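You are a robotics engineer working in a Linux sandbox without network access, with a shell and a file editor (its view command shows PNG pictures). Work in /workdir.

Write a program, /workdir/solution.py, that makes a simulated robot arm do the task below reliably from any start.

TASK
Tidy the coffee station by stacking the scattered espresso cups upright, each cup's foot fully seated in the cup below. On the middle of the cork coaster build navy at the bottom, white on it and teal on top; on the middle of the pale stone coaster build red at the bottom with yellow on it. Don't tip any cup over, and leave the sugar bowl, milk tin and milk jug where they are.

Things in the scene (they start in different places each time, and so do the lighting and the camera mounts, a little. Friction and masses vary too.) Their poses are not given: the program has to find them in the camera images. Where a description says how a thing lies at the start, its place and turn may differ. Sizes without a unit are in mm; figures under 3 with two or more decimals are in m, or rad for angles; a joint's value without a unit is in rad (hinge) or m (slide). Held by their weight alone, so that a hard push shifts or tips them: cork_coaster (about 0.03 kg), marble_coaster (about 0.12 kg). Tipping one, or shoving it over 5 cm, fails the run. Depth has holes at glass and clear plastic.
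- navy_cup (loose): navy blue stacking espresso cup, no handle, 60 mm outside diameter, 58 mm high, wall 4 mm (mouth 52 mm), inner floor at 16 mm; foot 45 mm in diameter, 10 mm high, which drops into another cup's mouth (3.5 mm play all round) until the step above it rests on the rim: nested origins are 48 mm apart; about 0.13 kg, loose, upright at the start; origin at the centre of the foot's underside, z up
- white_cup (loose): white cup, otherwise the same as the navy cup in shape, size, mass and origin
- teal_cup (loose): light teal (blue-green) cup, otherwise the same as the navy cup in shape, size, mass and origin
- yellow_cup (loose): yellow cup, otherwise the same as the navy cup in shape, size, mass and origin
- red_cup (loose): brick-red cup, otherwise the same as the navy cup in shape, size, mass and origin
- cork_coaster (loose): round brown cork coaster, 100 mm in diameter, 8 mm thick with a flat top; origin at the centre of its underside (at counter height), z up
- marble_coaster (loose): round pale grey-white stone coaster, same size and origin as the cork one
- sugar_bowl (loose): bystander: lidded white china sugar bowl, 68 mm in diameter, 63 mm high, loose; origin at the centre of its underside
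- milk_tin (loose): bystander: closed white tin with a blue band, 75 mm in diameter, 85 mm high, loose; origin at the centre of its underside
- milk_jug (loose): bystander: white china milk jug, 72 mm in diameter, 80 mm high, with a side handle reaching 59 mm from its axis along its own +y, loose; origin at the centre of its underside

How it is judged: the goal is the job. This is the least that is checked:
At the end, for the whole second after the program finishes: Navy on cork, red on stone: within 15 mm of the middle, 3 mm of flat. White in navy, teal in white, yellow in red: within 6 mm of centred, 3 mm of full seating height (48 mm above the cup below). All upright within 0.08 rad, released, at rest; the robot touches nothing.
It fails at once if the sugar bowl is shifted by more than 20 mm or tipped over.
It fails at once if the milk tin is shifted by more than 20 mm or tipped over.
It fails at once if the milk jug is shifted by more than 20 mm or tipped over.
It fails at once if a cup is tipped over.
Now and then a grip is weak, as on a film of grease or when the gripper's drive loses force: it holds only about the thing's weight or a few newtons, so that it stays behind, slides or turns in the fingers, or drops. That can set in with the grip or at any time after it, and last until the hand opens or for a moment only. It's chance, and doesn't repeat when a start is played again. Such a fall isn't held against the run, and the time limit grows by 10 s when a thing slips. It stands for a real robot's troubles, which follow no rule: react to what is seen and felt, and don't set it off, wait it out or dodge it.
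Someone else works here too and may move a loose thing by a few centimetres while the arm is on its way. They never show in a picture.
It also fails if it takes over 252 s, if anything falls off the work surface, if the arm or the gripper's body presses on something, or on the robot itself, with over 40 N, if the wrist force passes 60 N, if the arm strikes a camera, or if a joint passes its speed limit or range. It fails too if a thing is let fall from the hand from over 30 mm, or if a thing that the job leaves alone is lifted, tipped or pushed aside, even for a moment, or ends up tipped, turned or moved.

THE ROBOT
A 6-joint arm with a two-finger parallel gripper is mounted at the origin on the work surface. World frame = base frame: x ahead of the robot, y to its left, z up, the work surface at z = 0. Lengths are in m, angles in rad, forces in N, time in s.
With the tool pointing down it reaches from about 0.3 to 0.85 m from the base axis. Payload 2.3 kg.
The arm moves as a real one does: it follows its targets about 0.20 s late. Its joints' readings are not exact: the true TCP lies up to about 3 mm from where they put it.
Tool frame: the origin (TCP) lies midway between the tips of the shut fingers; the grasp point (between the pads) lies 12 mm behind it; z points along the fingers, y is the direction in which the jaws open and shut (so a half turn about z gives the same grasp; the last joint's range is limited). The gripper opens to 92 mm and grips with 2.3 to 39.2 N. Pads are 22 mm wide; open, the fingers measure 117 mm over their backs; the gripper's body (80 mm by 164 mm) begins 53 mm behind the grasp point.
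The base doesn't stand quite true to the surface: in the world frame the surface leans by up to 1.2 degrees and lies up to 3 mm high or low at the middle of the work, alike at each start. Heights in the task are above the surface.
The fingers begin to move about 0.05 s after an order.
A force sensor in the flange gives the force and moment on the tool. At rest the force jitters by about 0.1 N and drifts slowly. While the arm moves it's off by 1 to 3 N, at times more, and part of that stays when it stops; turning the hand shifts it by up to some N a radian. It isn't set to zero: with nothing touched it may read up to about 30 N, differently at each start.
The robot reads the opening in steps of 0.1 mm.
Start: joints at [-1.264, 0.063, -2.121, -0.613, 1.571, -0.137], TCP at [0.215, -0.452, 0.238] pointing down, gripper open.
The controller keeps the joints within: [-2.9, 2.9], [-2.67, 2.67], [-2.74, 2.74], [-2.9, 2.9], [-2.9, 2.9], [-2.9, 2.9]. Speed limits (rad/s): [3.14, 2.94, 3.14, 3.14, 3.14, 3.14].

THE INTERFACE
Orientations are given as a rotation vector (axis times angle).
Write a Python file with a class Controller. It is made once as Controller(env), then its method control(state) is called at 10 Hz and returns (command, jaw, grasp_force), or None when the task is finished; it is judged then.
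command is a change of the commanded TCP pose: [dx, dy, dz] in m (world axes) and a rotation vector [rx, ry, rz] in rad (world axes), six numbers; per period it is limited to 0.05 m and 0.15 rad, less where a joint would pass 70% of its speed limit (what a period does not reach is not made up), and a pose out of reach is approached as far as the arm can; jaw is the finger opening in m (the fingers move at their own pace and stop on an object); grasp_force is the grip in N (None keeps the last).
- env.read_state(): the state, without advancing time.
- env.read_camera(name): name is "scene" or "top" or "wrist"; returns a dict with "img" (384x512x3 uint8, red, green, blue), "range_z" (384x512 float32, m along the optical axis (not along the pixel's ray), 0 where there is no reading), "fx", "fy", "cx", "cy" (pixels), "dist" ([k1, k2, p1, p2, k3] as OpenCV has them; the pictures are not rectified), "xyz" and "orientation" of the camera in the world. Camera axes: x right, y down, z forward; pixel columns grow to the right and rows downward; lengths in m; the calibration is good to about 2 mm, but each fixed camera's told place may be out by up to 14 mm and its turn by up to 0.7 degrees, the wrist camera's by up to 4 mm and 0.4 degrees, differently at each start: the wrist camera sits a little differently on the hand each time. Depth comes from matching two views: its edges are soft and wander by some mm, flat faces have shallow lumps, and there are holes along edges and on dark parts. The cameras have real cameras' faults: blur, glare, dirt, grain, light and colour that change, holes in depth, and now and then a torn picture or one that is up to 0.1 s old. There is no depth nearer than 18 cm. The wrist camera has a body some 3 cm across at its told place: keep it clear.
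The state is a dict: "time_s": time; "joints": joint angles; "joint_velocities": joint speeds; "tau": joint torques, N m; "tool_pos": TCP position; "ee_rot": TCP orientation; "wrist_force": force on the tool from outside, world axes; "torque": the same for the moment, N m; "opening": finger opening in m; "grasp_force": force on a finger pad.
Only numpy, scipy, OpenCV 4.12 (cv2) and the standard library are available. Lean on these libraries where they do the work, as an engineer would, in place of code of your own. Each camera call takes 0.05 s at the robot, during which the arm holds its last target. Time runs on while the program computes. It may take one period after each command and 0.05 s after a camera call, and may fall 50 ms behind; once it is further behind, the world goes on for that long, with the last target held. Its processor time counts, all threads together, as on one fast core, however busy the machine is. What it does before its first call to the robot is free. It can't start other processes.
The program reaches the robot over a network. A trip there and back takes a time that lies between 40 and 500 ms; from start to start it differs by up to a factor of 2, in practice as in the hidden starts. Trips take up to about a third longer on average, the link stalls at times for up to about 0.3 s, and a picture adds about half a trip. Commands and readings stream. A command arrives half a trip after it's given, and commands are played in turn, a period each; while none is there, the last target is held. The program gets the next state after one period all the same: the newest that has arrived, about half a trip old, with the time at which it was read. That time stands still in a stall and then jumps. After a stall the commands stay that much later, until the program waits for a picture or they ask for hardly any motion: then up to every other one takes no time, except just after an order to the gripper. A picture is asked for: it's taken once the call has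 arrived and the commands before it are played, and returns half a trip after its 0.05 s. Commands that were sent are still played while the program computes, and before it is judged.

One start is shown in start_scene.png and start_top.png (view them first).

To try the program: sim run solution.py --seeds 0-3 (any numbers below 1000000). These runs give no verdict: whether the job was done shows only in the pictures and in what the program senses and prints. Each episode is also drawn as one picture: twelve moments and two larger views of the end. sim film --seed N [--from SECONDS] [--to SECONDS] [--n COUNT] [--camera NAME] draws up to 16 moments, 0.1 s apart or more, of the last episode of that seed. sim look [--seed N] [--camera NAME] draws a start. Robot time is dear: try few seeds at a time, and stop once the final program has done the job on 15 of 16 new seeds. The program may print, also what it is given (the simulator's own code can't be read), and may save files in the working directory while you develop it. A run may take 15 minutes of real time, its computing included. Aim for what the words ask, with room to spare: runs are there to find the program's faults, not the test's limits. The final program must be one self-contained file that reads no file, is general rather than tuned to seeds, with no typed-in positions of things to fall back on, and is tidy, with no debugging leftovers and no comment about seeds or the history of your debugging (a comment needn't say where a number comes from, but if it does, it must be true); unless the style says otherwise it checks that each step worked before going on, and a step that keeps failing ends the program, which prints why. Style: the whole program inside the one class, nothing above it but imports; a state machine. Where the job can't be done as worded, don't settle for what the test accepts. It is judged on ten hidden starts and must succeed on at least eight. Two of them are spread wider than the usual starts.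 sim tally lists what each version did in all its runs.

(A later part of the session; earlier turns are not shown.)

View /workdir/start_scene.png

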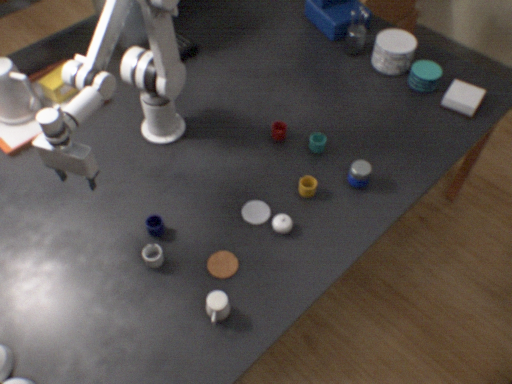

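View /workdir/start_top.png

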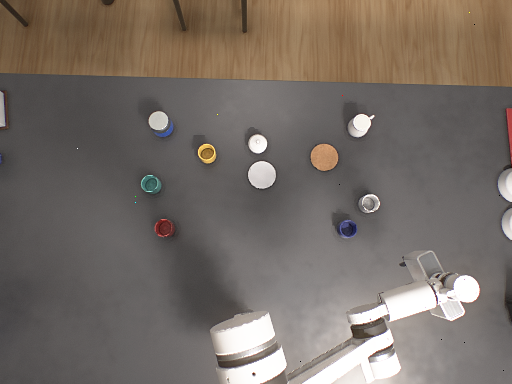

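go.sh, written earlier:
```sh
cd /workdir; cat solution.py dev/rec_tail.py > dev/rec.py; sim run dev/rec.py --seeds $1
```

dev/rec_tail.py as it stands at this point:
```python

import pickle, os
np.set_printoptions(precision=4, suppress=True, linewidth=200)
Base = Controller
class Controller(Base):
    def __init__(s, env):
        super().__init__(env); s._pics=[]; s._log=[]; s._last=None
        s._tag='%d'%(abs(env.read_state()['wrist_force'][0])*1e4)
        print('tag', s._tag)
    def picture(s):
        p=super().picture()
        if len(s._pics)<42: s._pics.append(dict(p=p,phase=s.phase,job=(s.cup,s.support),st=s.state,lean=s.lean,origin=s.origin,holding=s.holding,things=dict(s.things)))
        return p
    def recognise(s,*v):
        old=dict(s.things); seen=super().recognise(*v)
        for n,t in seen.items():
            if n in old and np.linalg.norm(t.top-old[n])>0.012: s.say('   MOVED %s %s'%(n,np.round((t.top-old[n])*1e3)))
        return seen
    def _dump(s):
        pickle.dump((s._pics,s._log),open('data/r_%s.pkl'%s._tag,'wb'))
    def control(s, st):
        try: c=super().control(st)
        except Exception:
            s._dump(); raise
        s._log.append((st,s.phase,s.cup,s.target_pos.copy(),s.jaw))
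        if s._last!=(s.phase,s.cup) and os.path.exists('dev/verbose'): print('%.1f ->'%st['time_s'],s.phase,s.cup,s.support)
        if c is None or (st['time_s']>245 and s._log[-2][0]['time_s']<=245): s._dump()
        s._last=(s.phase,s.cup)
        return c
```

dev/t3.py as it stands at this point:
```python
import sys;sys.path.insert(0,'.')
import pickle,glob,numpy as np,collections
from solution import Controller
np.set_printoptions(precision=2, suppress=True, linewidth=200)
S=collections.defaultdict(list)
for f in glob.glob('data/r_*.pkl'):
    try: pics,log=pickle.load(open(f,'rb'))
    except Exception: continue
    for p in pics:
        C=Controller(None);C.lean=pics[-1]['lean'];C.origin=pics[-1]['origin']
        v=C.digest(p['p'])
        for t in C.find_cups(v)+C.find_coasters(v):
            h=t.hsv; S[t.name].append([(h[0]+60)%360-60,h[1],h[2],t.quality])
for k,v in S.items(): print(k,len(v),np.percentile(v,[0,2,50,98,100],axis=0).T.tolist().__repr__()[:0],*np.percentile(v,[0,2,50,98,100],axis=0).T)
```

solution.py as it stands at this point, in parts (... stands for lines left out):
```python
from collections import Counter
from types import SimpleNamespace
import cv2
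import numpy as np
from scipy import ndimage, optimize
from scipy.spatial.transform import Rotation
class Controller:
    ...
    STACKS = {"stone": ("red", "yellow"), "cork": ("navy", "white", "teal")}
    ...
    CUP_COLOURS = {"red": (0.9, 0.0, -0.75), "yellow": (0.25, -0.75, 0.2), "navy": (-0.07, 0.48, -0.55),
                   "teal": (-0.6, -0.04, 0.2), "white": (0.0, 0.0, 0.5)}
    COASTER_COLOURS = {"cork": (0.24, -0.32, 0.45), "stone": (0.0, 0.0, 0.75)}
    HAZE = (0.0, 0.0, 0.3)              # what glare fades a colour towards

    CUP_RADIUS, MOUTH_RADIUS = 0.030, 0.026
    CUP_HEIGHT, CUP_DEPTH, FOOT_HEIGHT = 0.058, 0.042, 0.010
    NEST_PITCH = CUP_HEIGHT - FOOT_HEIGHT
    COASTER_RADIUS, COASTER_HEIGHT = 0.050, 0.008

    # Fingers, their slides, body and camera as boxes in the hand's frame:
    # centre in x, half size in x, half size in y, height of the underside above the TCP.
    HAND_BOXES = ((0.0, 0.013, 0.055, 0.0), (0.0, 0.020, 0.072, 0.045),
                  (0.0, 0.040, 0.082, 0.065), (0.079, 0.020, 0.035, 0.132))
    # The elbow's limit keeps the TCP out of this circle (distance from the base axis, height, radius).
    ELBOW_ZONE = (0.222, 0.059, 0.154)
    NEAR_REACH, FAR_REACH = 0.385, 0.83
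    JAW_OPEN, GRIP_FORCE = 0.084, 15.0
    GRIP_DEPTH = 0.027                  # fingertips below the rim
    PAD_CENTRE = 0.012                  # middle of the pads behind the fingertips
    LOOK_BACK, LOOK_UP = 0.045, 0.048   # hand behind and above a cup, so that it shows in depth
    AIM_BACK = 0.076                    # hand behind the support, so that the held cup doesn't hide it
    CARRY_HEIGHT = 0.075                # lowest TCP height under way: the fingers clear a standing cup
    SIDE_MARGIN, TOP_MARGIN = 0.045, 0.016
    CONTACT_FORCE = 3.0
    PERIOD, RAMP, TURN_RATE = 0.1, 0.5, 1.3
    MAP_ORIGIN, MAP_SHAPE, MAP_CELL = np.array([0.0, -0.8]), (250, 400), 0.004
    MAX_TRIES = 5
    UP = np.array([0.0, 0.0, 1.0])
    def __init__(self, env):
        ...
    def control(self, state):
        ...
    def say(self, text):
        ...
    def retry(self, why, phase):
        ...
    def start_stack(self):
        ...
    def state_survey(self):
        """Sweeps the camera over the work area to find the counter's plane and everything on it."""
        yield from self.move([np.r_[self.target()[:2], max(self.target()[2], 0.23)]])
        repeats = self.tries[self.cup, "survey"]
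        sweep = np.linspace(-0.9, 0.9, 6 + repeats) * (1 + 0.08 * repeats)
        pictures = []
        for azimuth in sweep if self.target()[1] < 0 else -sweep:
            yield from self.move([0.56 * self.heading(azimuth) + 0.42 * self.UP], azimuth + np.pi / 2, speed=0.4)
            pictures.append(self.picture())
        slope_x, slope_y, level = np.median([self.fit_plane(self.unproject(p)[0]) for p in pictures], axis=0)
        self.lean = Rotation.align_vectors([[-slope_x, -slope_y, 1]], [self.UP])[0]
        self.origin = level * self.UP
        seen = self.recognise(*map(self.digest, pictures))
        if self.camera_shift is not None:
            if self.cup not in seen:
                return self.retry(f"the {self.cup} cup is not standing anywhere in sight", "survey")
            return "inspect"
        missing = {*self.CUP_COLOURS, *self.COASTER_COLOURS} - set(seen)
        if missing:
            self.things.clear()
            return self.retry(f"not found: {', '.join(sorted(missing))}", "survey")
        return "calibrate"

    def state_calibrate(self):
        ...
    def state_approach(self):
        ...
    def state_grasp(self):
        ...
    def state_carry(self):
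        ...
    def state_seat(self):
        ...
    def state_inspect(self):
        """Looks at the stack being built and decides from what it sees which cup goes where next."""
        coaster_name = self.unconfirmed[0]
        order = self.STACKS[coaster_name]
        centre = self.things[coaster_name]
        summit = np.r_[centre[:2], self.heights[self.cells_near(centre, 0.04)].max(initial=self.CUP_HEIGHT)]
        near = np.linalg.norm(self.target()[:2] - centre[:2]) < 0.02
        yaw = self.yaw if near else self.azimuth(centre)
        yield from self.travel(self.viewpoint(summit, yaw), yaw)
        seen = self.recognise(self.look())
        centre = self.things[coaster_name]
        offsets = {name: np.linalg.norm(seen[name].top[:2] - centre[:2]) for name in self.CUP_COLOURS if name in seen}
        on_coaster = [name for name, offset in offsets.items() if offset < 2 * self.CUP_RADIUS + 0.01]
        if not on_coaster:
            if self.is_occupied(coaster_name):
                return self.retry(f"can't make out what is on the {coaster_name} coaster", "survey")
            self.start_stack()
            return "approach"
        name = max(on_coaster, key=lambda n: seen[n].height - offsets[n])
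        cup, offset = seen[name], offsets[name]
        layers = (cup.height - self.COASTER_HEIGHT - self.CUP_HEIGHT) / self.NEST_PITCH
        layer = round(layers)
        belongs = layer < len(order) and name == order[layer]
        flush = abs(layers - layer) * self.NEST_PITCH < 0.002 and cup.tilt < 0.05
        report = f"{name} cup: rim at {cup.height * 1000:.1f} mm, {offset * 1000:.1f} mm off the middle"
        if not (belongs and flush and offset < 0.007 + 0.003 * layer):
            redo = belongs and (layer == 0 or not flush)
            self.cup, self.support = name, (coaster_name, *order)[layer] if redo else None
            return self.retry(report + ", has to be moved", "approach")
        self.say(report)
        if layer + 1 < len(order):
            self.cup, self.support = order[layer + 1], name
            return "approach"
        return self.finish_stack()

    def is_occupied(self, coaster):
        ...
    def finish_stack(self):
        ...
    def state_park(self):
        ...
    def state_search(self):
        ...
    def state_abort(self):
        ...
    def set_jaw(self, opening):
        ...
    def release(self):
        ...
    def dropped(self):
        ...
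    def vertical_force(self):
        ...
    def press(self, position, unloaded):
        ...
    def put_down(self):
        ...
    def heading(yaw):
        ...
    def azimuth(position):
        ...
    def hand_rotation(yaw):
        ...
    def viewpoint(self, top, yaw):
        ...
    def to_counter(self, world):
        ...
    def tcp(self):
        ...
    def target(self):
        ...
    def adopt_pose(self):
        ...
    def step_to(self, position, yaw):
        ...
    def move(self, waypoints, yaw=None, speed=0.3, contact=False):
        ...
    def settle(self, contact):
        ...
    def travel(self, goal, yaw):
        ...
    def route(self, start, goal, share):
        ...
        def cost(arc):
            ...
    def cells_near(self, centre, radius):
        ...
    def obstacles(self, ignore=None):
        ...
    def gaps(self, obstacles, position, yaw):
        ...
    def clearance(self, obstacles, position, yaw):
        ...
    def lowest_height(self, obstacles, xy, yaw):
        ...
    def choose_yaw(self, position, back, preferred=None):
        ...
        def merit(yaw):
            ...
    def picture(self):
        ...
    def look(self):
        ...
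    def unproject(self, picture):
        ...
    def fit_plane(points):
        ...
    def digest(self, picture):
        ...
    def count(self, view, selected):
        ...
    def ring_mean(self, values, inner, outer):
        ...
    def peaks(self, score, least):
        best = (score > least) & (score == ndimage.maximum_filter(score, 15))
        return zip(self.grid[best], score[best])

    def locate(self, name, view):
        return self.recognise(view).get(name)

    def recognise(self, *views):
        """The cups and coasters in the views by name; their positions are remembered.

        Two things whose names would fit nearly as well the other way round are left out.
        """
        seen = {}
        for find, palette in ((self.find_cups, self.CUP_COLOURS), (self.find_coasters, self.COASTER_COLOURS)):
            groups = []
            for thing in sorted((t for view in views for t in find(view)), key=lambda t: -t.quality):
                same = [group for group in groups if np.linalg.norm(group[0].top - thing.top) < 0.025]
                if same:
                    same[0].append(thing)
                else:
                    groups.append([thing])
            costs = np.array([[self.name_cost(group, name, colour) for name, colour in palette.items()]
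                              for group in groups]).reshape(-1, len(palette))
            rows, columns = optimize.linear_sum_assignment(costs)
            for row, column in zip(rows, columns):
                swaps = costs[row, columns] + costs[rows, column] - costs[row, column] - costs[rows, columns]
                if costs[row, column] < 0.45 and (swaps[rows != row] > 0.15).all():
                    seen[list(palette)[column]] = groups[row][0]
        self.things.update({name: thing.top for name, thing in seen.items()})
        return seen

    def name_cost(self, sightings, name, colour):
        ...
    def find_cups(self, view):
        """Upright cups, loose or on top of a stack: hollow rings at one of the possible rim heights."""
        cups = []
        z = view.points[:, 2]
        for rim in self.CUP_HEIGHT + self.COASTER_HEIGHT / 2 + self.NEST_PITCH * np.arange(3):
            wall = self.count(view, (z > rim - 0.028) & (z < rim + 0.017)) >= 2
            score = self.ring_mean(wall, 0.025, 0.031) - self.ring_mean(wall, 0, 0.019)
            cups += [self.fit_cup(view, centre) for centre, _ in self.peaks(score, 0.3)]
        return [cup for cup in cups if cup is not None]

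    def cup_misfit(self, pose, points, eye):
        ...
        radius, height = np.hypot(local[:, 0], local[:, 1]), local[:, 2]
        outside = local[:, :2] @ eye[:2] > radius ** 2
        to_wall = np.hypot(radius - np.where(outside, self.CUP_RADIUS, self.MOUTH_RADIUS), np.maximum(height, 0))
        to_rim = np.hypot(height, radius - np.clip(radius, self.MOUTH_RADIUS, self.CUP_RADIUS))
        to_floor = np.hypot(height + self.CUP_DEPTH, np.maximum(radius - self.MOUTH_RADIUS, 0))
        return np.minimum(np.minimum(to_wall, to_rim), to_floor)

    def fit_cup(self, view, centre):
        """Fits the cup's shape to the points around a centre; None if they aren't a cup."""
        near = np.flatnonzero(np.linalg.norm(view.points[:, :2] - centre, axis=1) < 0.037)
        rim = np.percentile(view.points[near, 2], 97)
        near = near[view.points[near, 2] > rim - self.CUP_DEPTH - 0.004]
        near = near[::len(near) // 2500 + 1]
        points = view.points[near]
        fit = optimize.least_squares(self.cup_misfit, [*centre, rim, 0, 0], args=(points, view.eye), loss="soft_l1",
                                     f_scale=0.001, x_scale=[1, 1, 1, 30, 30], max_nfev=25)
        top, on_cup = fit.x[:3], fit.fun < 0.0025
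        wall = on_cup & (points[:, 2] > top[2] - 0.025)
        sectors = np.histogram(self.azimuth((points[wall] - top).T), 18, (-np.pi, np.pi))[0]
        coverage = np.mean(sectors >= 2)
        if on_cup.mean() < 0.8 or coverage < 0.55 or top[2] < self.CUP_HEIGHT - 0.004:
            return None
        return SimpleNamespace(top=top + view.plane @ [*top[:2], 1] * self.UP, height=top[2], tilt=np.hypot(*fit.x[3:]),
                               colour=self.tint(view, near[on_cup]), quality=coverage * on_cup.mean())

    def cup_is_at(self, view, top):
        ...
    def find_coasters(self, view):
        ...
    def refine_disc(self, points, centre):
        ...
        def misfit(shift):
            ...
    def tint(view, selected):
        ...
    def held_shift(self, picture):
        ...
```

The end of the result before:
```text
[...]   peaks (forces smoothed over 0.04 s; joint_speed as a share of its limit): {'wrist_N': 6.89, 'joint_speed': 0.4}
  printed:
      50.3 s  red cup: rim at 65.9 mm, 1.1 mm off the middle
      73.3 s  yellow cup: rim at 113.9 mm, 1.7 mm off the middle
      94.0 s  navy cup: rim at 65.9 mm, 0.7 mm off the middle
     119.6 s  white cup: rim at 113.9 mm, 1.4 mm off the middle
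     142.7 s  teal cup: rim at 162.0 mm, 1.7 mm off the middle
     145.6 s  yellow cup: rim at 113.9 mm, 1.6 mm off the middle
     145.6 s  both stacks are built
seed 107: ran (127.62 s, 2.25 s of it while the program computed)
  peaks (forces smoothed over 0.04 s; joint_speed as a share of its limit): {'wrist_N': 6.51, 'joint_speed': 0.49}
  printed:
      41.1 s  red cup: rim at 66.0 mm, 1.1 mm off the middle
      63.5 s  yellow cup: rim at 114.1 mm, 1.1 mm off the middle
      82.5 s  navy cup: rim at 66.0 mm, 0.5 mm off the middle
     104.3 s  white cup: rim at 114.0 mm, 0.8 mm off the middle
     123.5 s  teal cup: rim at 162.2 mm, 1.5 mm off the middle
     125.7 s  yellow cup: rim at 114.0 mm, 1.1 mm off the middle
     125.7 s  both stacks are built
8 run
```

```bash
cd /workdir; sim film --seed 103 --from 92 --to 126 --n 12 --camera wrist; sim film --seed 102 --from 33.5 --to 42 --n 12 --camera wrist; ls -t pics | head -12; cat > dev/ends.py <<'E'
import sys,glob,cv2,numpy as np,os
ims=[]
for s in range(int(sys.argv[1]),int(sys.argv[2])+1):
    im=cv2.imread(max(glob.glob(f'pics/film_*_{s}.png'),key=os.path.getmtime))
    t=np.hstack([cv2.resize(im[450:675,900:],(500,375),interpolation=cv2.INTER_CUBIC),cv2.resize(im[675:,600:],(500,375))]);cv2.putText(t,str(s),(5,40),0,.8,(0,255,0),2);ims.append(t)
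cv2.imwrite('pics/ends.png',np.vstack([np.hstack(ims[i:i+2]) for i in range(0,len(ims),2)]))
E
python3 dev/ends.py 100 107
```

View /workdir/pics/ends.png

```text
picture: /workdir/pics/part_2_103.png
picture: /workdir/pics/part_3_102.png
part_3_102.png
part_2_103.png
film_27_107.png
film_27_106.png
film_27_105.png
film_27_104.png
film_27_103.png
film_27_102.png
film_27_101.png
film_27_100.png
part_1_11.png
film_19_11.png
```

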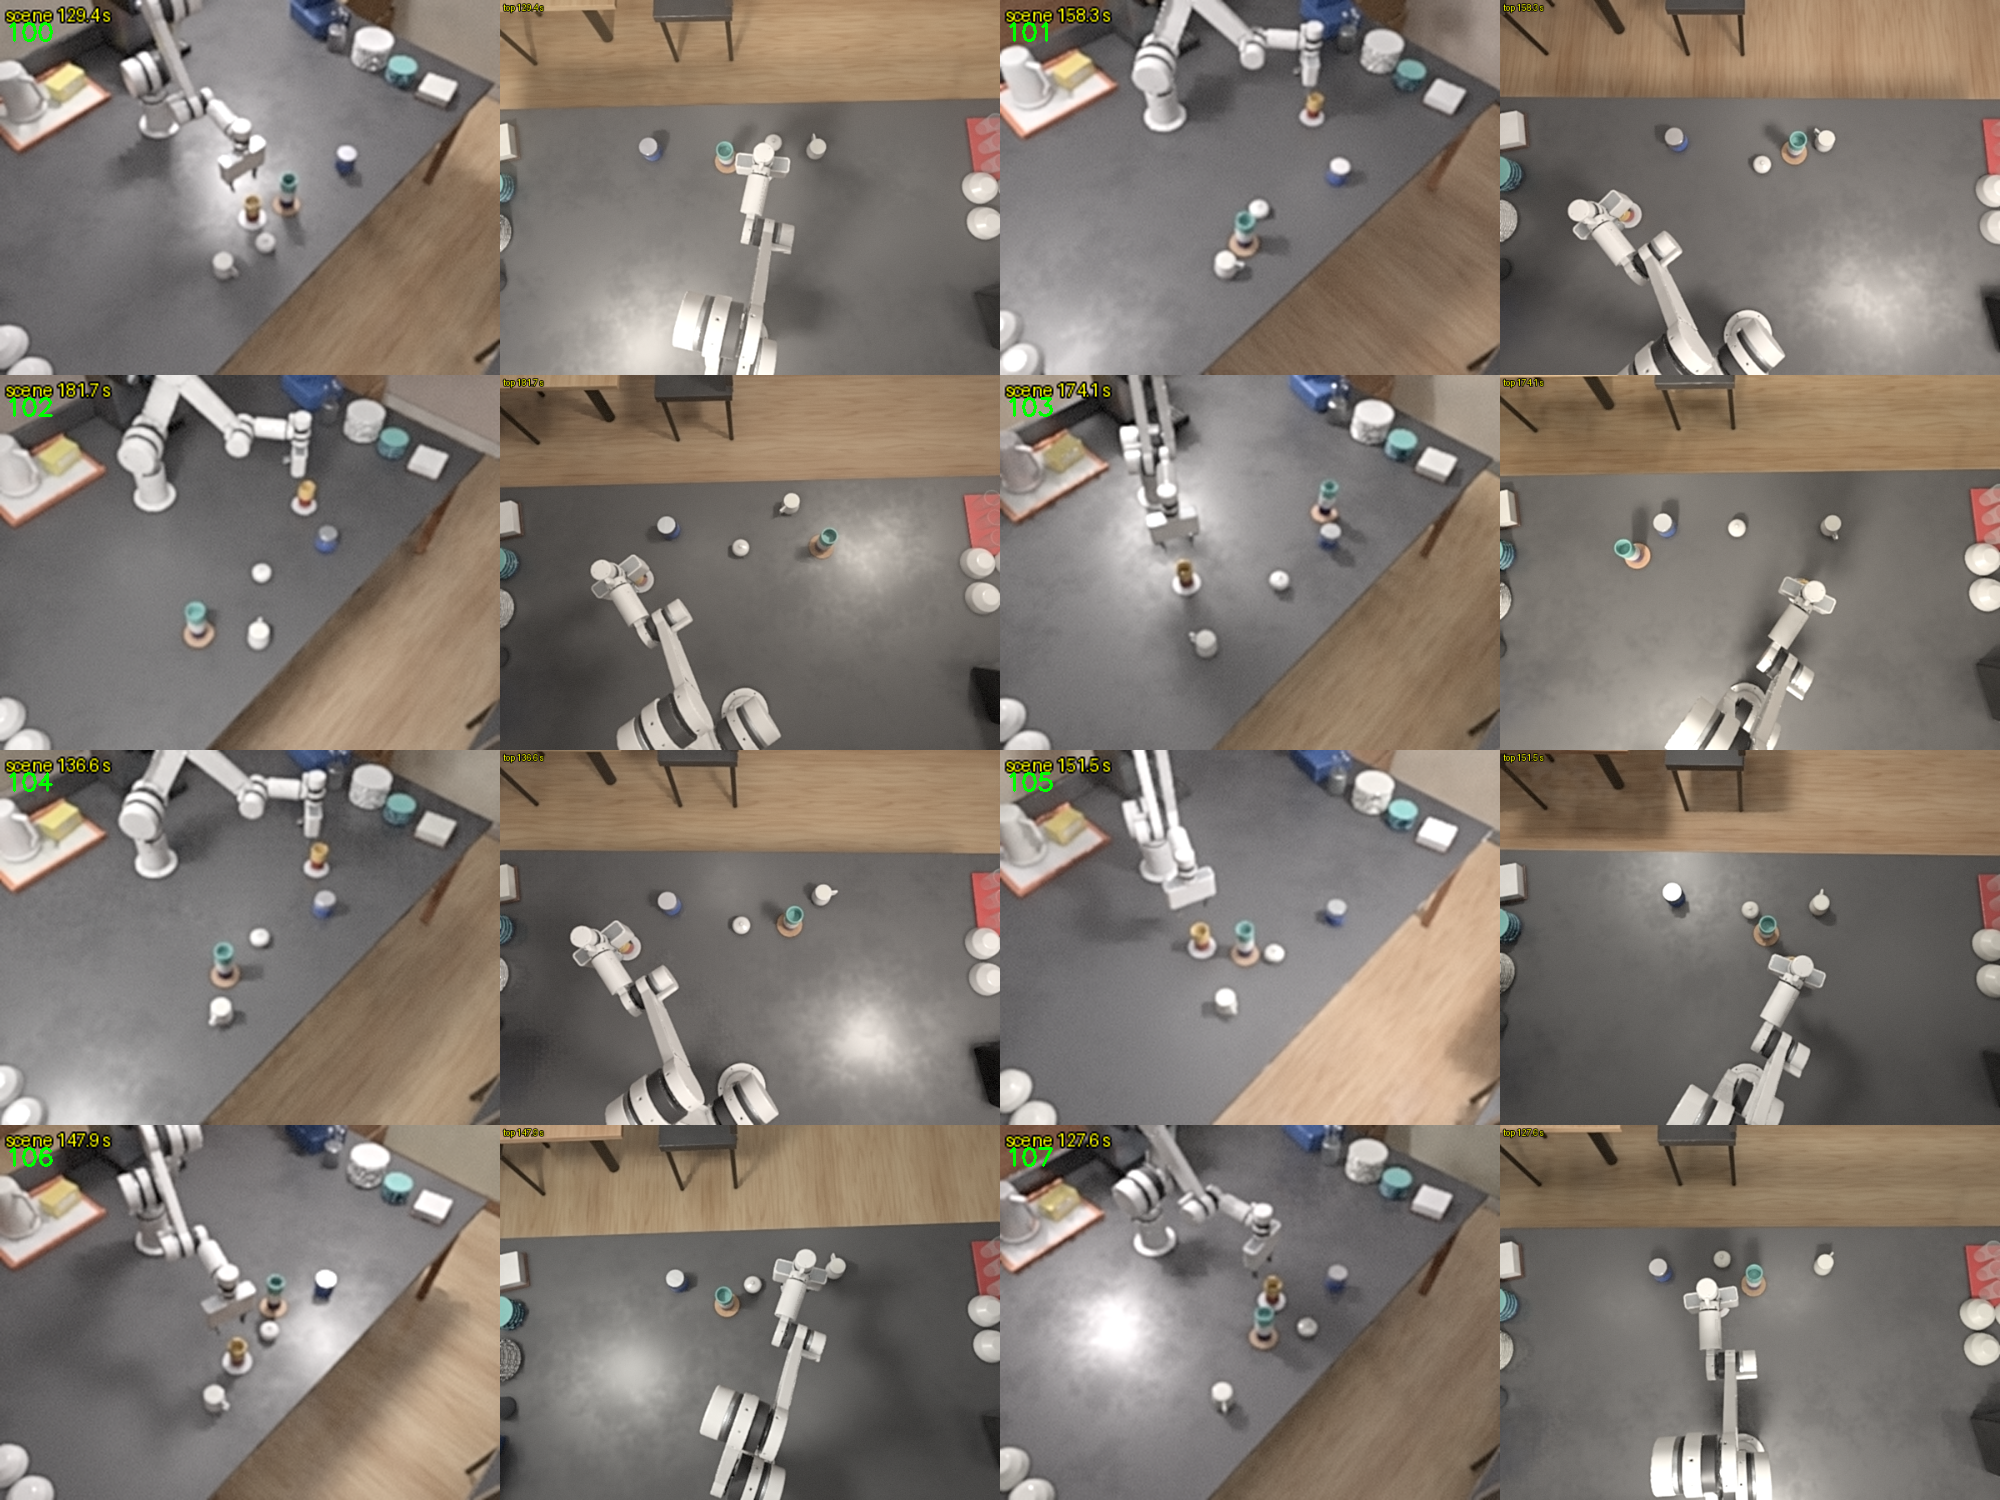

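View /workdir/pics/part_2_103.png

View /workdir/pics/part_3_102.png

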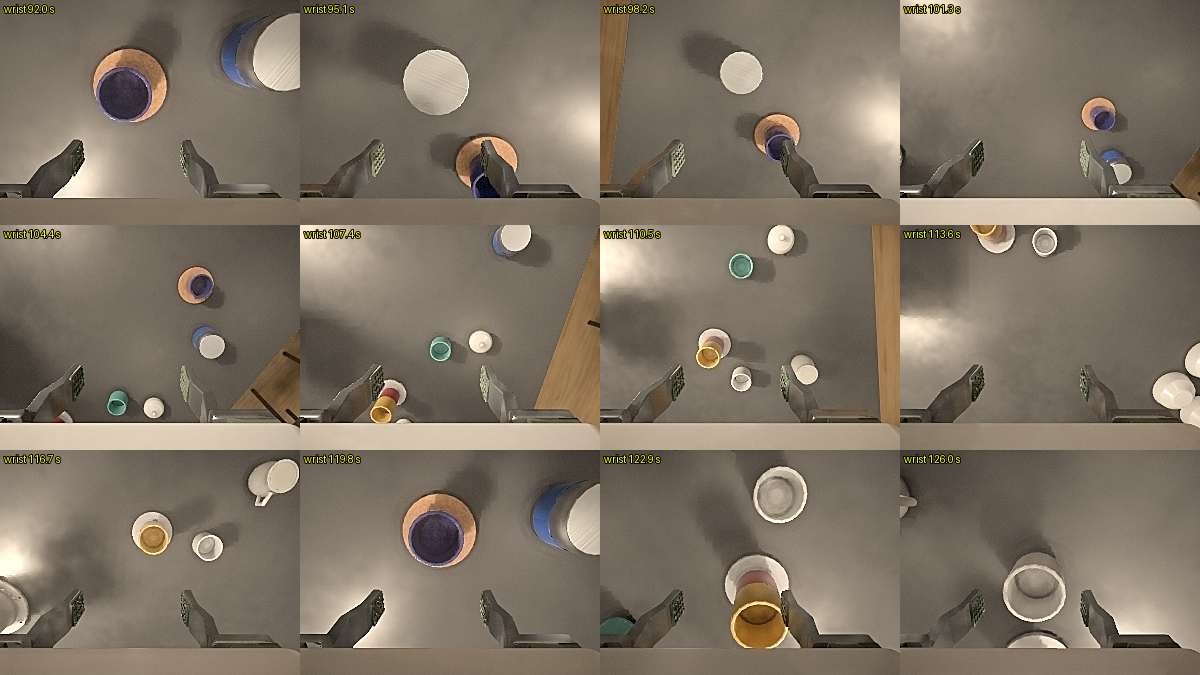

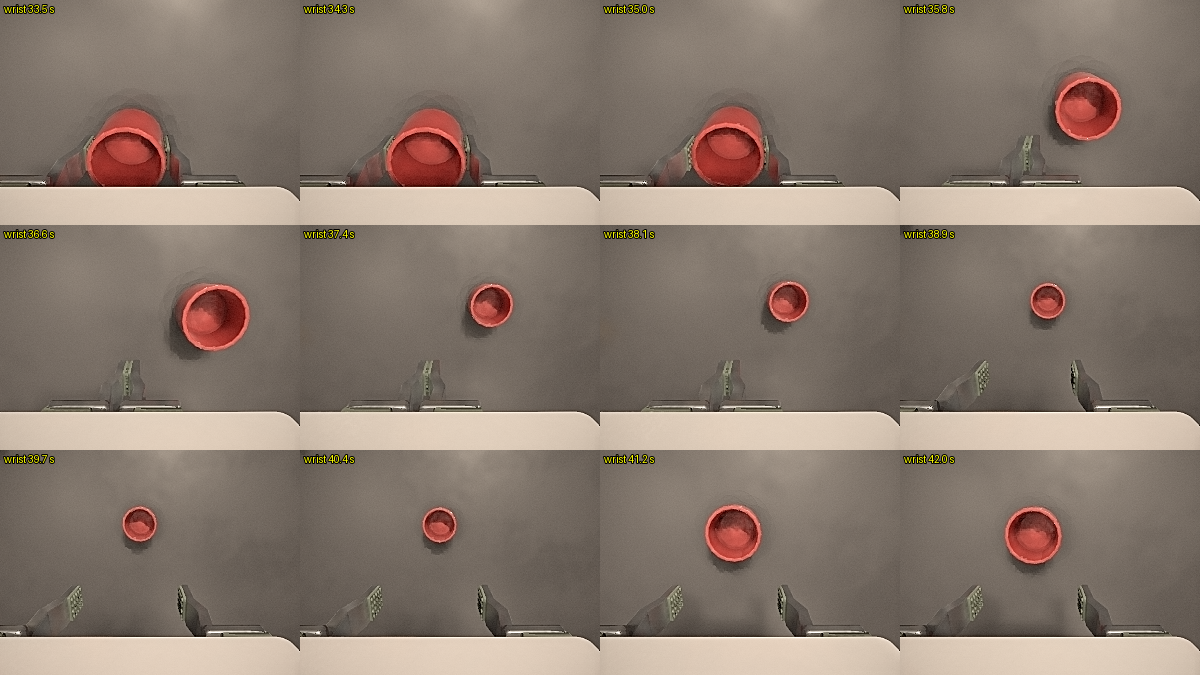

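```bash
cd /workdir; cp solution.py dev/v2_old.py; python3 - <<'E'
s=open('solution.py').read()
def rep(a,b,n=1):
    global s
    assert s.count(a)==n,(a,s.count(a))
    s=s.replace(a,b)
rep('''    COASTER_RADIUS, COASTER_HEIGHT = 0.050, 0.008
''','''    COASTER_RADIUS, COASTER_HEIGHT = 0.050, 0.008
    RIM_LEVELS = COASTER_HEIGHT + CUP_HEIGHT + NEST_PITCH * np.arange(3)
''')
rep('''        for rim in self.CUP_HEIGHT + self.COASTER_HEIGHT / 2 + self.NEST_PITCH * np.arange(3):
            wall = self.count(view, (z > rim - 0.028) & (z < rim + 0.017)) >= 2
''','''        for rim in self.RIM_LEVELS:
            wall = self.count(view, (z > rim - 0.032) & (z < rim + 0.013)) >= 2
''')
rep('''        if on_cup.mean() < 0.8 or coverage < 0.55 or top[2] < self.CUP_HEIGHT - 0.004:
            return None
''','''        deep = np.mean(on_cup & (points[:, 2] < top[2] - 0.015))
        if on_cup.mean() < 0.8 or coverage < 0.55 or deep < 0.15 or abs(top[2] - self.RIM_LEVELS).min() > 0.012:
            return None
''')
rep("return self.recognise(view).get(name)","return self.recognise([view], sought=[name]).get(name)")
rep("def recognise(self, *views):","def recognise(self, views, sought):")
rep('''        Two things whose names would fit nearly as well the other way round are left out.
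''','''        Two things whose names would fit nearly as well the other way round are left out,
        and only a thing that is sought may turn up far from where it was last seen.
''')
rep('''                if costs[row, column] < 0.45 and (swaps[rows != row] > 0.15).all():
                    seen[list(palette)[column]] = groups[row][0]
''','''                name, thing = list(palette)[column], groups[row][0]
                possible = name in sought or np.linalg.norm((thing.top - self.things[name])[:2]) < 0.1
                if possible and costs[row, column] < 0.45 and (swaps[rows != row] > 0.15).all():
                    seen[name] = thing
''')
rep('''        seen = self.recognise(*map(self.digest, pictures))
''','''        everything = {*self.CUP_COLOURS, *self.COASTER_COLOURS}
        seen = self.recognise([self.digest(picture) for picture in pictures], sought=everything)
''')
rep("missing = {*self.CUP_COLOURS, *self.COASTER_COLOURS} - set(seen)","missing = everything - set(seen)")
rep("seen = self.recognise(self.look())","seen = self.recognise([self.look()], sought=[self.cup])")
open('solution.py','w').write(s)
s=open('dev/rec_tail.py').read()
s=s.replace("def recognise(s,*v)","def recognise(s,v,sought)").replace("recognise(*v)","recognise(v,sought)")
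open('dev/rec_tail.py','w').write(s)
E
rm dev/verbose; sh dev/go.sh 103; cat > dev/t6.py <<'E'
import sys;sys.path.insert(0,'.');sys.path.insert(0,'dev')
import pickle,glob,numpy as np
from solution import Controller as N
from v2_old import Controller as O
n=0
for f in glob.glob('data/r_*.pkl'):
    pics,log=pickle.load(open(f,'rb'))
    a,b=N(None),O(None)
    for C in a,b: C.lean=pics[-1]['lean'];C.origin=pics[-1]['origin']
    for p in pics:
        v=a.digest(p['p']);A=a.find_cups(v);B=b.find_cups(v);n+=len(A)
        for X,Y,t in((A,B,'new only'),(B,A,'old only')):
            for c in X:
                if not any(np.linalg.norm(c.top-d.top)<.005 for d in Y): print(f,p['st']['time_s'],p['phase'],t,c.top.round(3),round(c.tilt,2),round(c.quality,2),c.colour.round(2))
print(n)
E
python3 dev/t6.py
```

```text
seed 103: ran (146.32 s, 2.77 s of it while the program computed)
  peaks (forces smoothed over 0.04 s; joint_speed as a share of its limit): {'wrist_N': 7.35, 'joint_speed': 0.4}; upsets: ['navy_cup was moved 18 mm at 49.6 s']
  printed:
    tag 16736
      47.4 s  red cup: rim at 66.0 mm, 1.3 mm off the middle
      50.4 s     MOVED navy [ -1. -16.  -0.]
      70.2 s  yellow cup: rim at 114.0 mm, 2.0 mm off the middle
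      90.8 s  navy cup: rim at 66.0 mm, 0.8 mm off the middle
     117.2 s  white cup: rim at 114.1 mm, 1.6 mm off the middle
     140.3 s  teal cup: rim at 162.2 mm, 1.7 mm off the middle
     144.1 s  yellow cup: rim at 114.1 mm, 2.1 mm off the middle
     144.1 s  both stacks are built
seed 103 drawn, picture: /workdir/pics/film_28_103.png
1 run
470
```

```bash
cd /workdir; cat > dev/t7.py <<'E'
import sys;sys.path.insert(0,'.');sys.path.insert(0,'dev')
import pickle,glob,numpy as np
from scipy import ndimage as ni
from solution import Controller as N
from v2_old import Controller as O
rng=np.random.default_rng(0);cnt=[0,0,0]
for f in glob.glob('data/r_*.pkl')[:8]:
    pics,log=pickle.load(open(f,'rb'))
    a,b=N(None),O(None)
    for C in a,b: C.lean=pics[-1]['lean'];C.origin=pics[-1]['origin']
    for p in pics[:6]: a.digest(p['p'])
    solid=ni.binary_erosion(ni.binary_closing(a.heights>.03),iterations=5);lab,n=ni.label(solid)
    cs=[a.grid[lab==i].mean(0) for i in range(1,n+1)]
    for p in pics:
        q=dict(p['p']);P=a.to_counter(a.unproject(q)[0]);ok=q['range_z']>0
        for c in cs:
            if (np.linalg.norm(P[:,:2]-c,axis=1)<.03).sum()<200: continue
            for r in(.02,.026):
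                m=np.linalg.norm(P[:,:2]-c-rng.normal(0,.006,2),axis=1)<r
                z=p['p']['range_z'].copy();zz=z[ok];zz[m]=0;z[ok]=zz;q['range_z']=z
                v=a.digest(q);cnt[0]+=1
                for i,C in((1,b),(2,a)):
                    for t in C.find_cups(v):
                        if np.linalg.norm(t.top[:2]-c)<.03: cnt[i]+=1;print('old' if i==1 else 'new',t.top.round(3),round(t.quality,2))
print(cnt)
E
python3 dev/t7.py | tail -12
```

```text
old [ 0.684 -0.32   0.082] 0.72
old [0.703 0.334 0.084] 0.57
old [0.705 0.335 0.088] 0.57
old [ 0.684 -0.323  0.08 ] 0.57
new [ 0.684 -0.323  0.08 ] 0.57
old [0.688 0.346 0.079] 0.44
old [0.683 0.344 0.08 ] 0.56
old [0.684 0.344 0.08 ] 0.53
old [0.684 0.345 0.083] 0.82
old [0.684 0.345 0.083] 0.73
old [ 0.72  -0.318  0.08 ] 0.54
[280, 17, 5]
```

```bash
cd /workdir; sed -i "s/t.top.round(3),round(t.quality,2))/t.top.round(3),round(t.height,4),round(t.tilt,2),round(t.quality,2))/" dev/t7.py; python3 dev/t7.py | grep -v old; grep -n -A20 "def fit_cup" solution.py
```

```text
new [ 0.654 -0.336  0.078] 0.0774 0.2 0.56
new [ 0.676 -0.288  0.078] 0.078 0.17 0.54
new [ 0.676 -0.288  0.078] 0.078 0.17 0.45
new [ 0.718 -0.311  0.078] 0.0778 0.16 0.84
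new [ 0.684 -0.323  0.08 ] 0.0771 0.19 0.57
[280, 17, 5]
674:    def fit_cup(self, view, centre):
675-        """Fits the cup's shape to the points around a centre; None if they aren't a cup."""
676-        near = np.flatnonzero(np.linalg.norm(view.points[:, :2] - centre, axis=1) < 0.037)
677-        rim = np.percentile(view.points[near, 2], 97)
678-        near = near[view.points[near, 2] > rim - self.CUP_DEPTH - 0.004]
679-        near = near[::len(near) // 2500 + 1]
680-        points = view.points[near]
681-        fit = optimize.least_squares(self.cup_misfit, [*centre, rim, 0, 0], args=(points, view.eye), loss="soft_l1",
682-                                     f_scale=0.001, x_scale=[1, 1, 1, 30, 30], max_nfev=25)
683-        top, on_cup = fit.x[:3], fit.fun < 0.0025
684-        wall = on_cup & (points[:, 2] > top[2] - 0.025)
685-        sectors = np.histogram(self.azimuth((points[wall] - top).T), 18, (-np.pi, np.pi))[0]
686-        coverage = np.mean(sectors >= 2)
687-        deep = np.mean(on_cup & (points[:, 2] < top[2] - 0.015))
688-        if on_cup.mean() < 0.8 or coverage < 0.55 or deep < 0.15 or abs(top[2] - self.RIM_LEVELS).min() > 0.012:
689-            return None
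690-        return SimpleNamespace(top=top + view.plane @ [*top[:2], 1] * self.UP, height=top[2], tilt=np.hypot(*fit.x[3:]),
691-                               colour=self.tint(view, near[on_cup]), quality=coverage * on_cup.mean())
692-
693-    def cup_is_at(self, view, top):
694-        """Whether the part of a cup that shows from right above it fits where it was measured."""
```

```bash
cd /workdir; python3 - <<'E'
s=open('solution.py').read()
a='''        if on_cup.mean() < 0.8 or coverage < 0.55 or deep < 0.15 or abs(top[2] - self.RIM_LEVELS).min() > 0.012:
'''
b='''        single = self.CUP_HEIGHT - 0.004 < top[2] < self.RIM_LEVELS[0] + 0.005
        stacked = top[2] > self.RIM_LEVELS[1] - 0.012
        if on_cup.mean() < 0.8 or coverage < 0.55 or deep < 0.15 or not (single or stacked):
'''
assert a in s
open('solution.py','w').write(s.replace(a,b))
E
python3 dev/t7.py | grep -v old; python3 dev/t6.py; sim run solution.py --seeds 200-207 | grep -v drawn; python3 dev/ends.py 200 207
```

View /workdir/pics/ends.png

```text
[280, 17, 0]
470
seed 200: ran (131.22 s, 2.36 s of it while the program computed)
  peaks (forces smoothed over 0.04 s; joint_speed as a share of its limit): {'wrist_N': 6.93, 'joint_speed': 0.4}
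  printed:
      42.4 s  red cup: rim at 65.9 mm, 0.8 mm off the middle
      65.3 s  yellow cup: rim at 113.8 mm, 1.3 mm off the middle
      84.8 s  navy cup: rim at 65.9 mm, 0.8 mm off the middle
     104.0 s  white cup: rim at 113.8 mm, 0.9 mm off the middle
     126.8 s  teal cup: rim at 161.9 mm, 0.7 mm off the middle
     129.3 s  yellow cup: rim at 113.9 mm, 1.1 mm off the middle
     129.3 s  both stacks are built
seed 201: ran (132.59 s, 3.12 s of it while the program computed)
  peaks (forces smoothed over 0.04 s; joint_speed as a share of its limit): {'wrist_N': 9.72, 'joint_speed': 0.49}
  printed:
      43.6 s  red cup: rim at 65.9 mm, 1.3 mm off the middle
      65.1 s  yellow cup: rim at 113.8 mm, 2.0 mm off the middle
      84.1 s  navy cup: rim at 65.9 mm, 1.2 mm off the middle
     105.9 s  white cup: rim at 113.8 mm, 2.2 mm off the middle
     128.3 s  teal cup: rim at 161.8 mm, 2.3 mm off the middle
     130.7 s  yellow cup: rim at 113.8 mm, 2.0 mm off the middle
     130.7 s  both stacks are built
seed 202: ran (151.97 s, 2.56 s of it while the program computed)
  peaks (forces smoothed over 0.04 s; joint_speed as a share of its limit): {'wrist_N': 7.04, 'joint_speed': 0.4}
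  printed:
      48.5 s  red cup: rim at 66.0 mm, 1.3 mm off the middle
      71.5 s  yellow cup: rim at 113.9 mm, 1.3 mm off the middle
      91.5 s  navy cup: rim at 65.9 mm, 1.4 mm off the middle
     102.9 s  white cup slipped on lifting
     123.2 s  white cup: rim at 114.0 mm, 1.9 mm off the middle
     147.0 s  teal cup: rim at 162.1 mm, 2.2 mm off the middle
     149.8 s  yellow cup: rim at 114.0 mm, 1.3 mm off the middle
     149.8 s  both stacks are built
seed 203: ran (145.17 s, 2.82 s of it while the program computed)
  peaks (forces smoothed over 0.04 s; joint_speed as a share of its limit): {'wrist_N': 8.21, 'joint_speed': 0.4}; upsets: ['navy_cup was moved 23 mm at 34.8 s']
  printed:
      43.9 s  red cup: rim at 65.9 mm, 1.0 mm off the middle
      65.0 s  yellow cup: rim at 113.8 mm, 0.9 mm off the middle
      67.3 s  navy cup has moved
      76.0 s  navy cup slipped on lifting
      93.6 s  navy cup: rim at 65.9 mm, 0.6 mm off the middle
     118.2 s  white cup: rim at 113.8 mm, 1.0 mm off the middle
     140.2 s  teal cup: rim at 161.9 mm, 1.0 mm off the middle
     143.3 s  yellow cup: rim at 113.8 mm, 1.1 mm off the middle
     143.3 s  both stacks are built
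seed 204: ran (139.67 s, 2.23 s of it while the program computed)
  peaks (forces smoothed over 0.04 s; joint_speed as a share of its limit): {'wrist_N': 11.62, 'joint_speed': 0.43}
  printed:
      44.5 s  red cup: rim at 66.0 mm, 1.3 mm off the middle
      67.8 s  yellow cup: rim at 114.0 mm, 1.6 mm off the middle
      90.5 s  navy cup: rim at 65.9 mm, 1.3 mm off the middle
     113.0 s  white cup: rim at 114.0 mm, 2.0 mm off the middle
     135.4 s  teal cup: rim at 162.1 mm, 2.9 mm off the middle
     137.8 s  yellow cup: rim at 114.0 mm, 1.6 mm off the middle
     137.8 s  both stacks are built
seed 205: ran (187.87 s, 3.3 s of it while the program computed)
  peaks (forces smoothed over 0.04 s; joint_speed as a share of its limit): {'wrist_N': 19.69, 'joint_speed': 0.49}; upsets: ['navy_cup was moved 21 mm at 69.7 s']
  printed:
      42.4 s  red cup: rim at 65.9 mm, 1.2 mm off the middle
      67.0 s  yellow cup: rim at 113.9 mm, 2.8 mm off the middle
      70.6 s  navy cup has moved
      91.1 s  navy cup: rim at 65.9 mm, 1.4 mm off the middle
     114.2 s  white cup: rim at 113.9 mm, 1.7 mm off the middle
     136.7 s  teal cup found no seat
     149.6 s  teal cup found no seat
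     162.4 s  white cup: rim at 113.9 mm, 2.0 mm off the middle
     183.6 s  teal cup: rim at 161.9 mm, 1.7 mm off the middle
     185.9 s  yellow cup: rim at 113.9 mm, 2.7 mm off the middle
     185.9 s  both stacks are built
seed 206: ran (143.04 s, 2.58 s of it while the program computed)
  peaks (forces smoothed over 0.04 s; joint_speed as a share of its limit): {'wrist_N': 7.59, 'joint_speed': 0.41}; upsets: ['navy_cup was moved 22 mm at 69.6 s']
  printed:
      46.6 s  red cup: rim at 65.8 mm, 0.9 mm off the middle
      67.4 s  yellow cup: rim at 113.6 mm, 1.1 mm off the middle
      70.4 s  navy cup has moved
      88.9 s  navy cup: rim at 65.8 mm, 0.9 mm off the middle
     114.9 s  white cup: rim at 113.6 mm, 1.3 mm off the middle
     137.9 s  teal cup: rim at 161.6 mm, 1.4 mm off the middle
     140.9 s  yellow cup: rim at 113.6 mm, 0.9 mm off the middle
     140.9 s  both stacks are built
seed 207: ran (137.68 s, 2.72 s of it while the program computed)
  peaks (forces smoothed over 0.04 s; joint_speed as a share of its limit): {'wrist_N': 10.09, 'joint_speed': 0.4}; upsets: ['navy_cup was moved 16 mm at 17.1 s']
  printed:
      45.3 s  red cup: rim at 66.0 mm, 0.7 mm off the middle
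      67.8 s  yellow cup: rim at 114.1 mm, 1.6 mm off the middle
      87.3 s  navy cup: rim at 66.0 mm, 0.9 mm off the middle
     109.2 s  white cup: rim at 114.1 mm, 1.9 mm off the middle
     132.4 s  teal cup: rim at 162.3 mm, 1.8 mm off the middle
     135.7 s  yellow cup: rim at 114.1 mm, 1.4 mm off the middle
     135.7 s  both stacks are built
8 run
```

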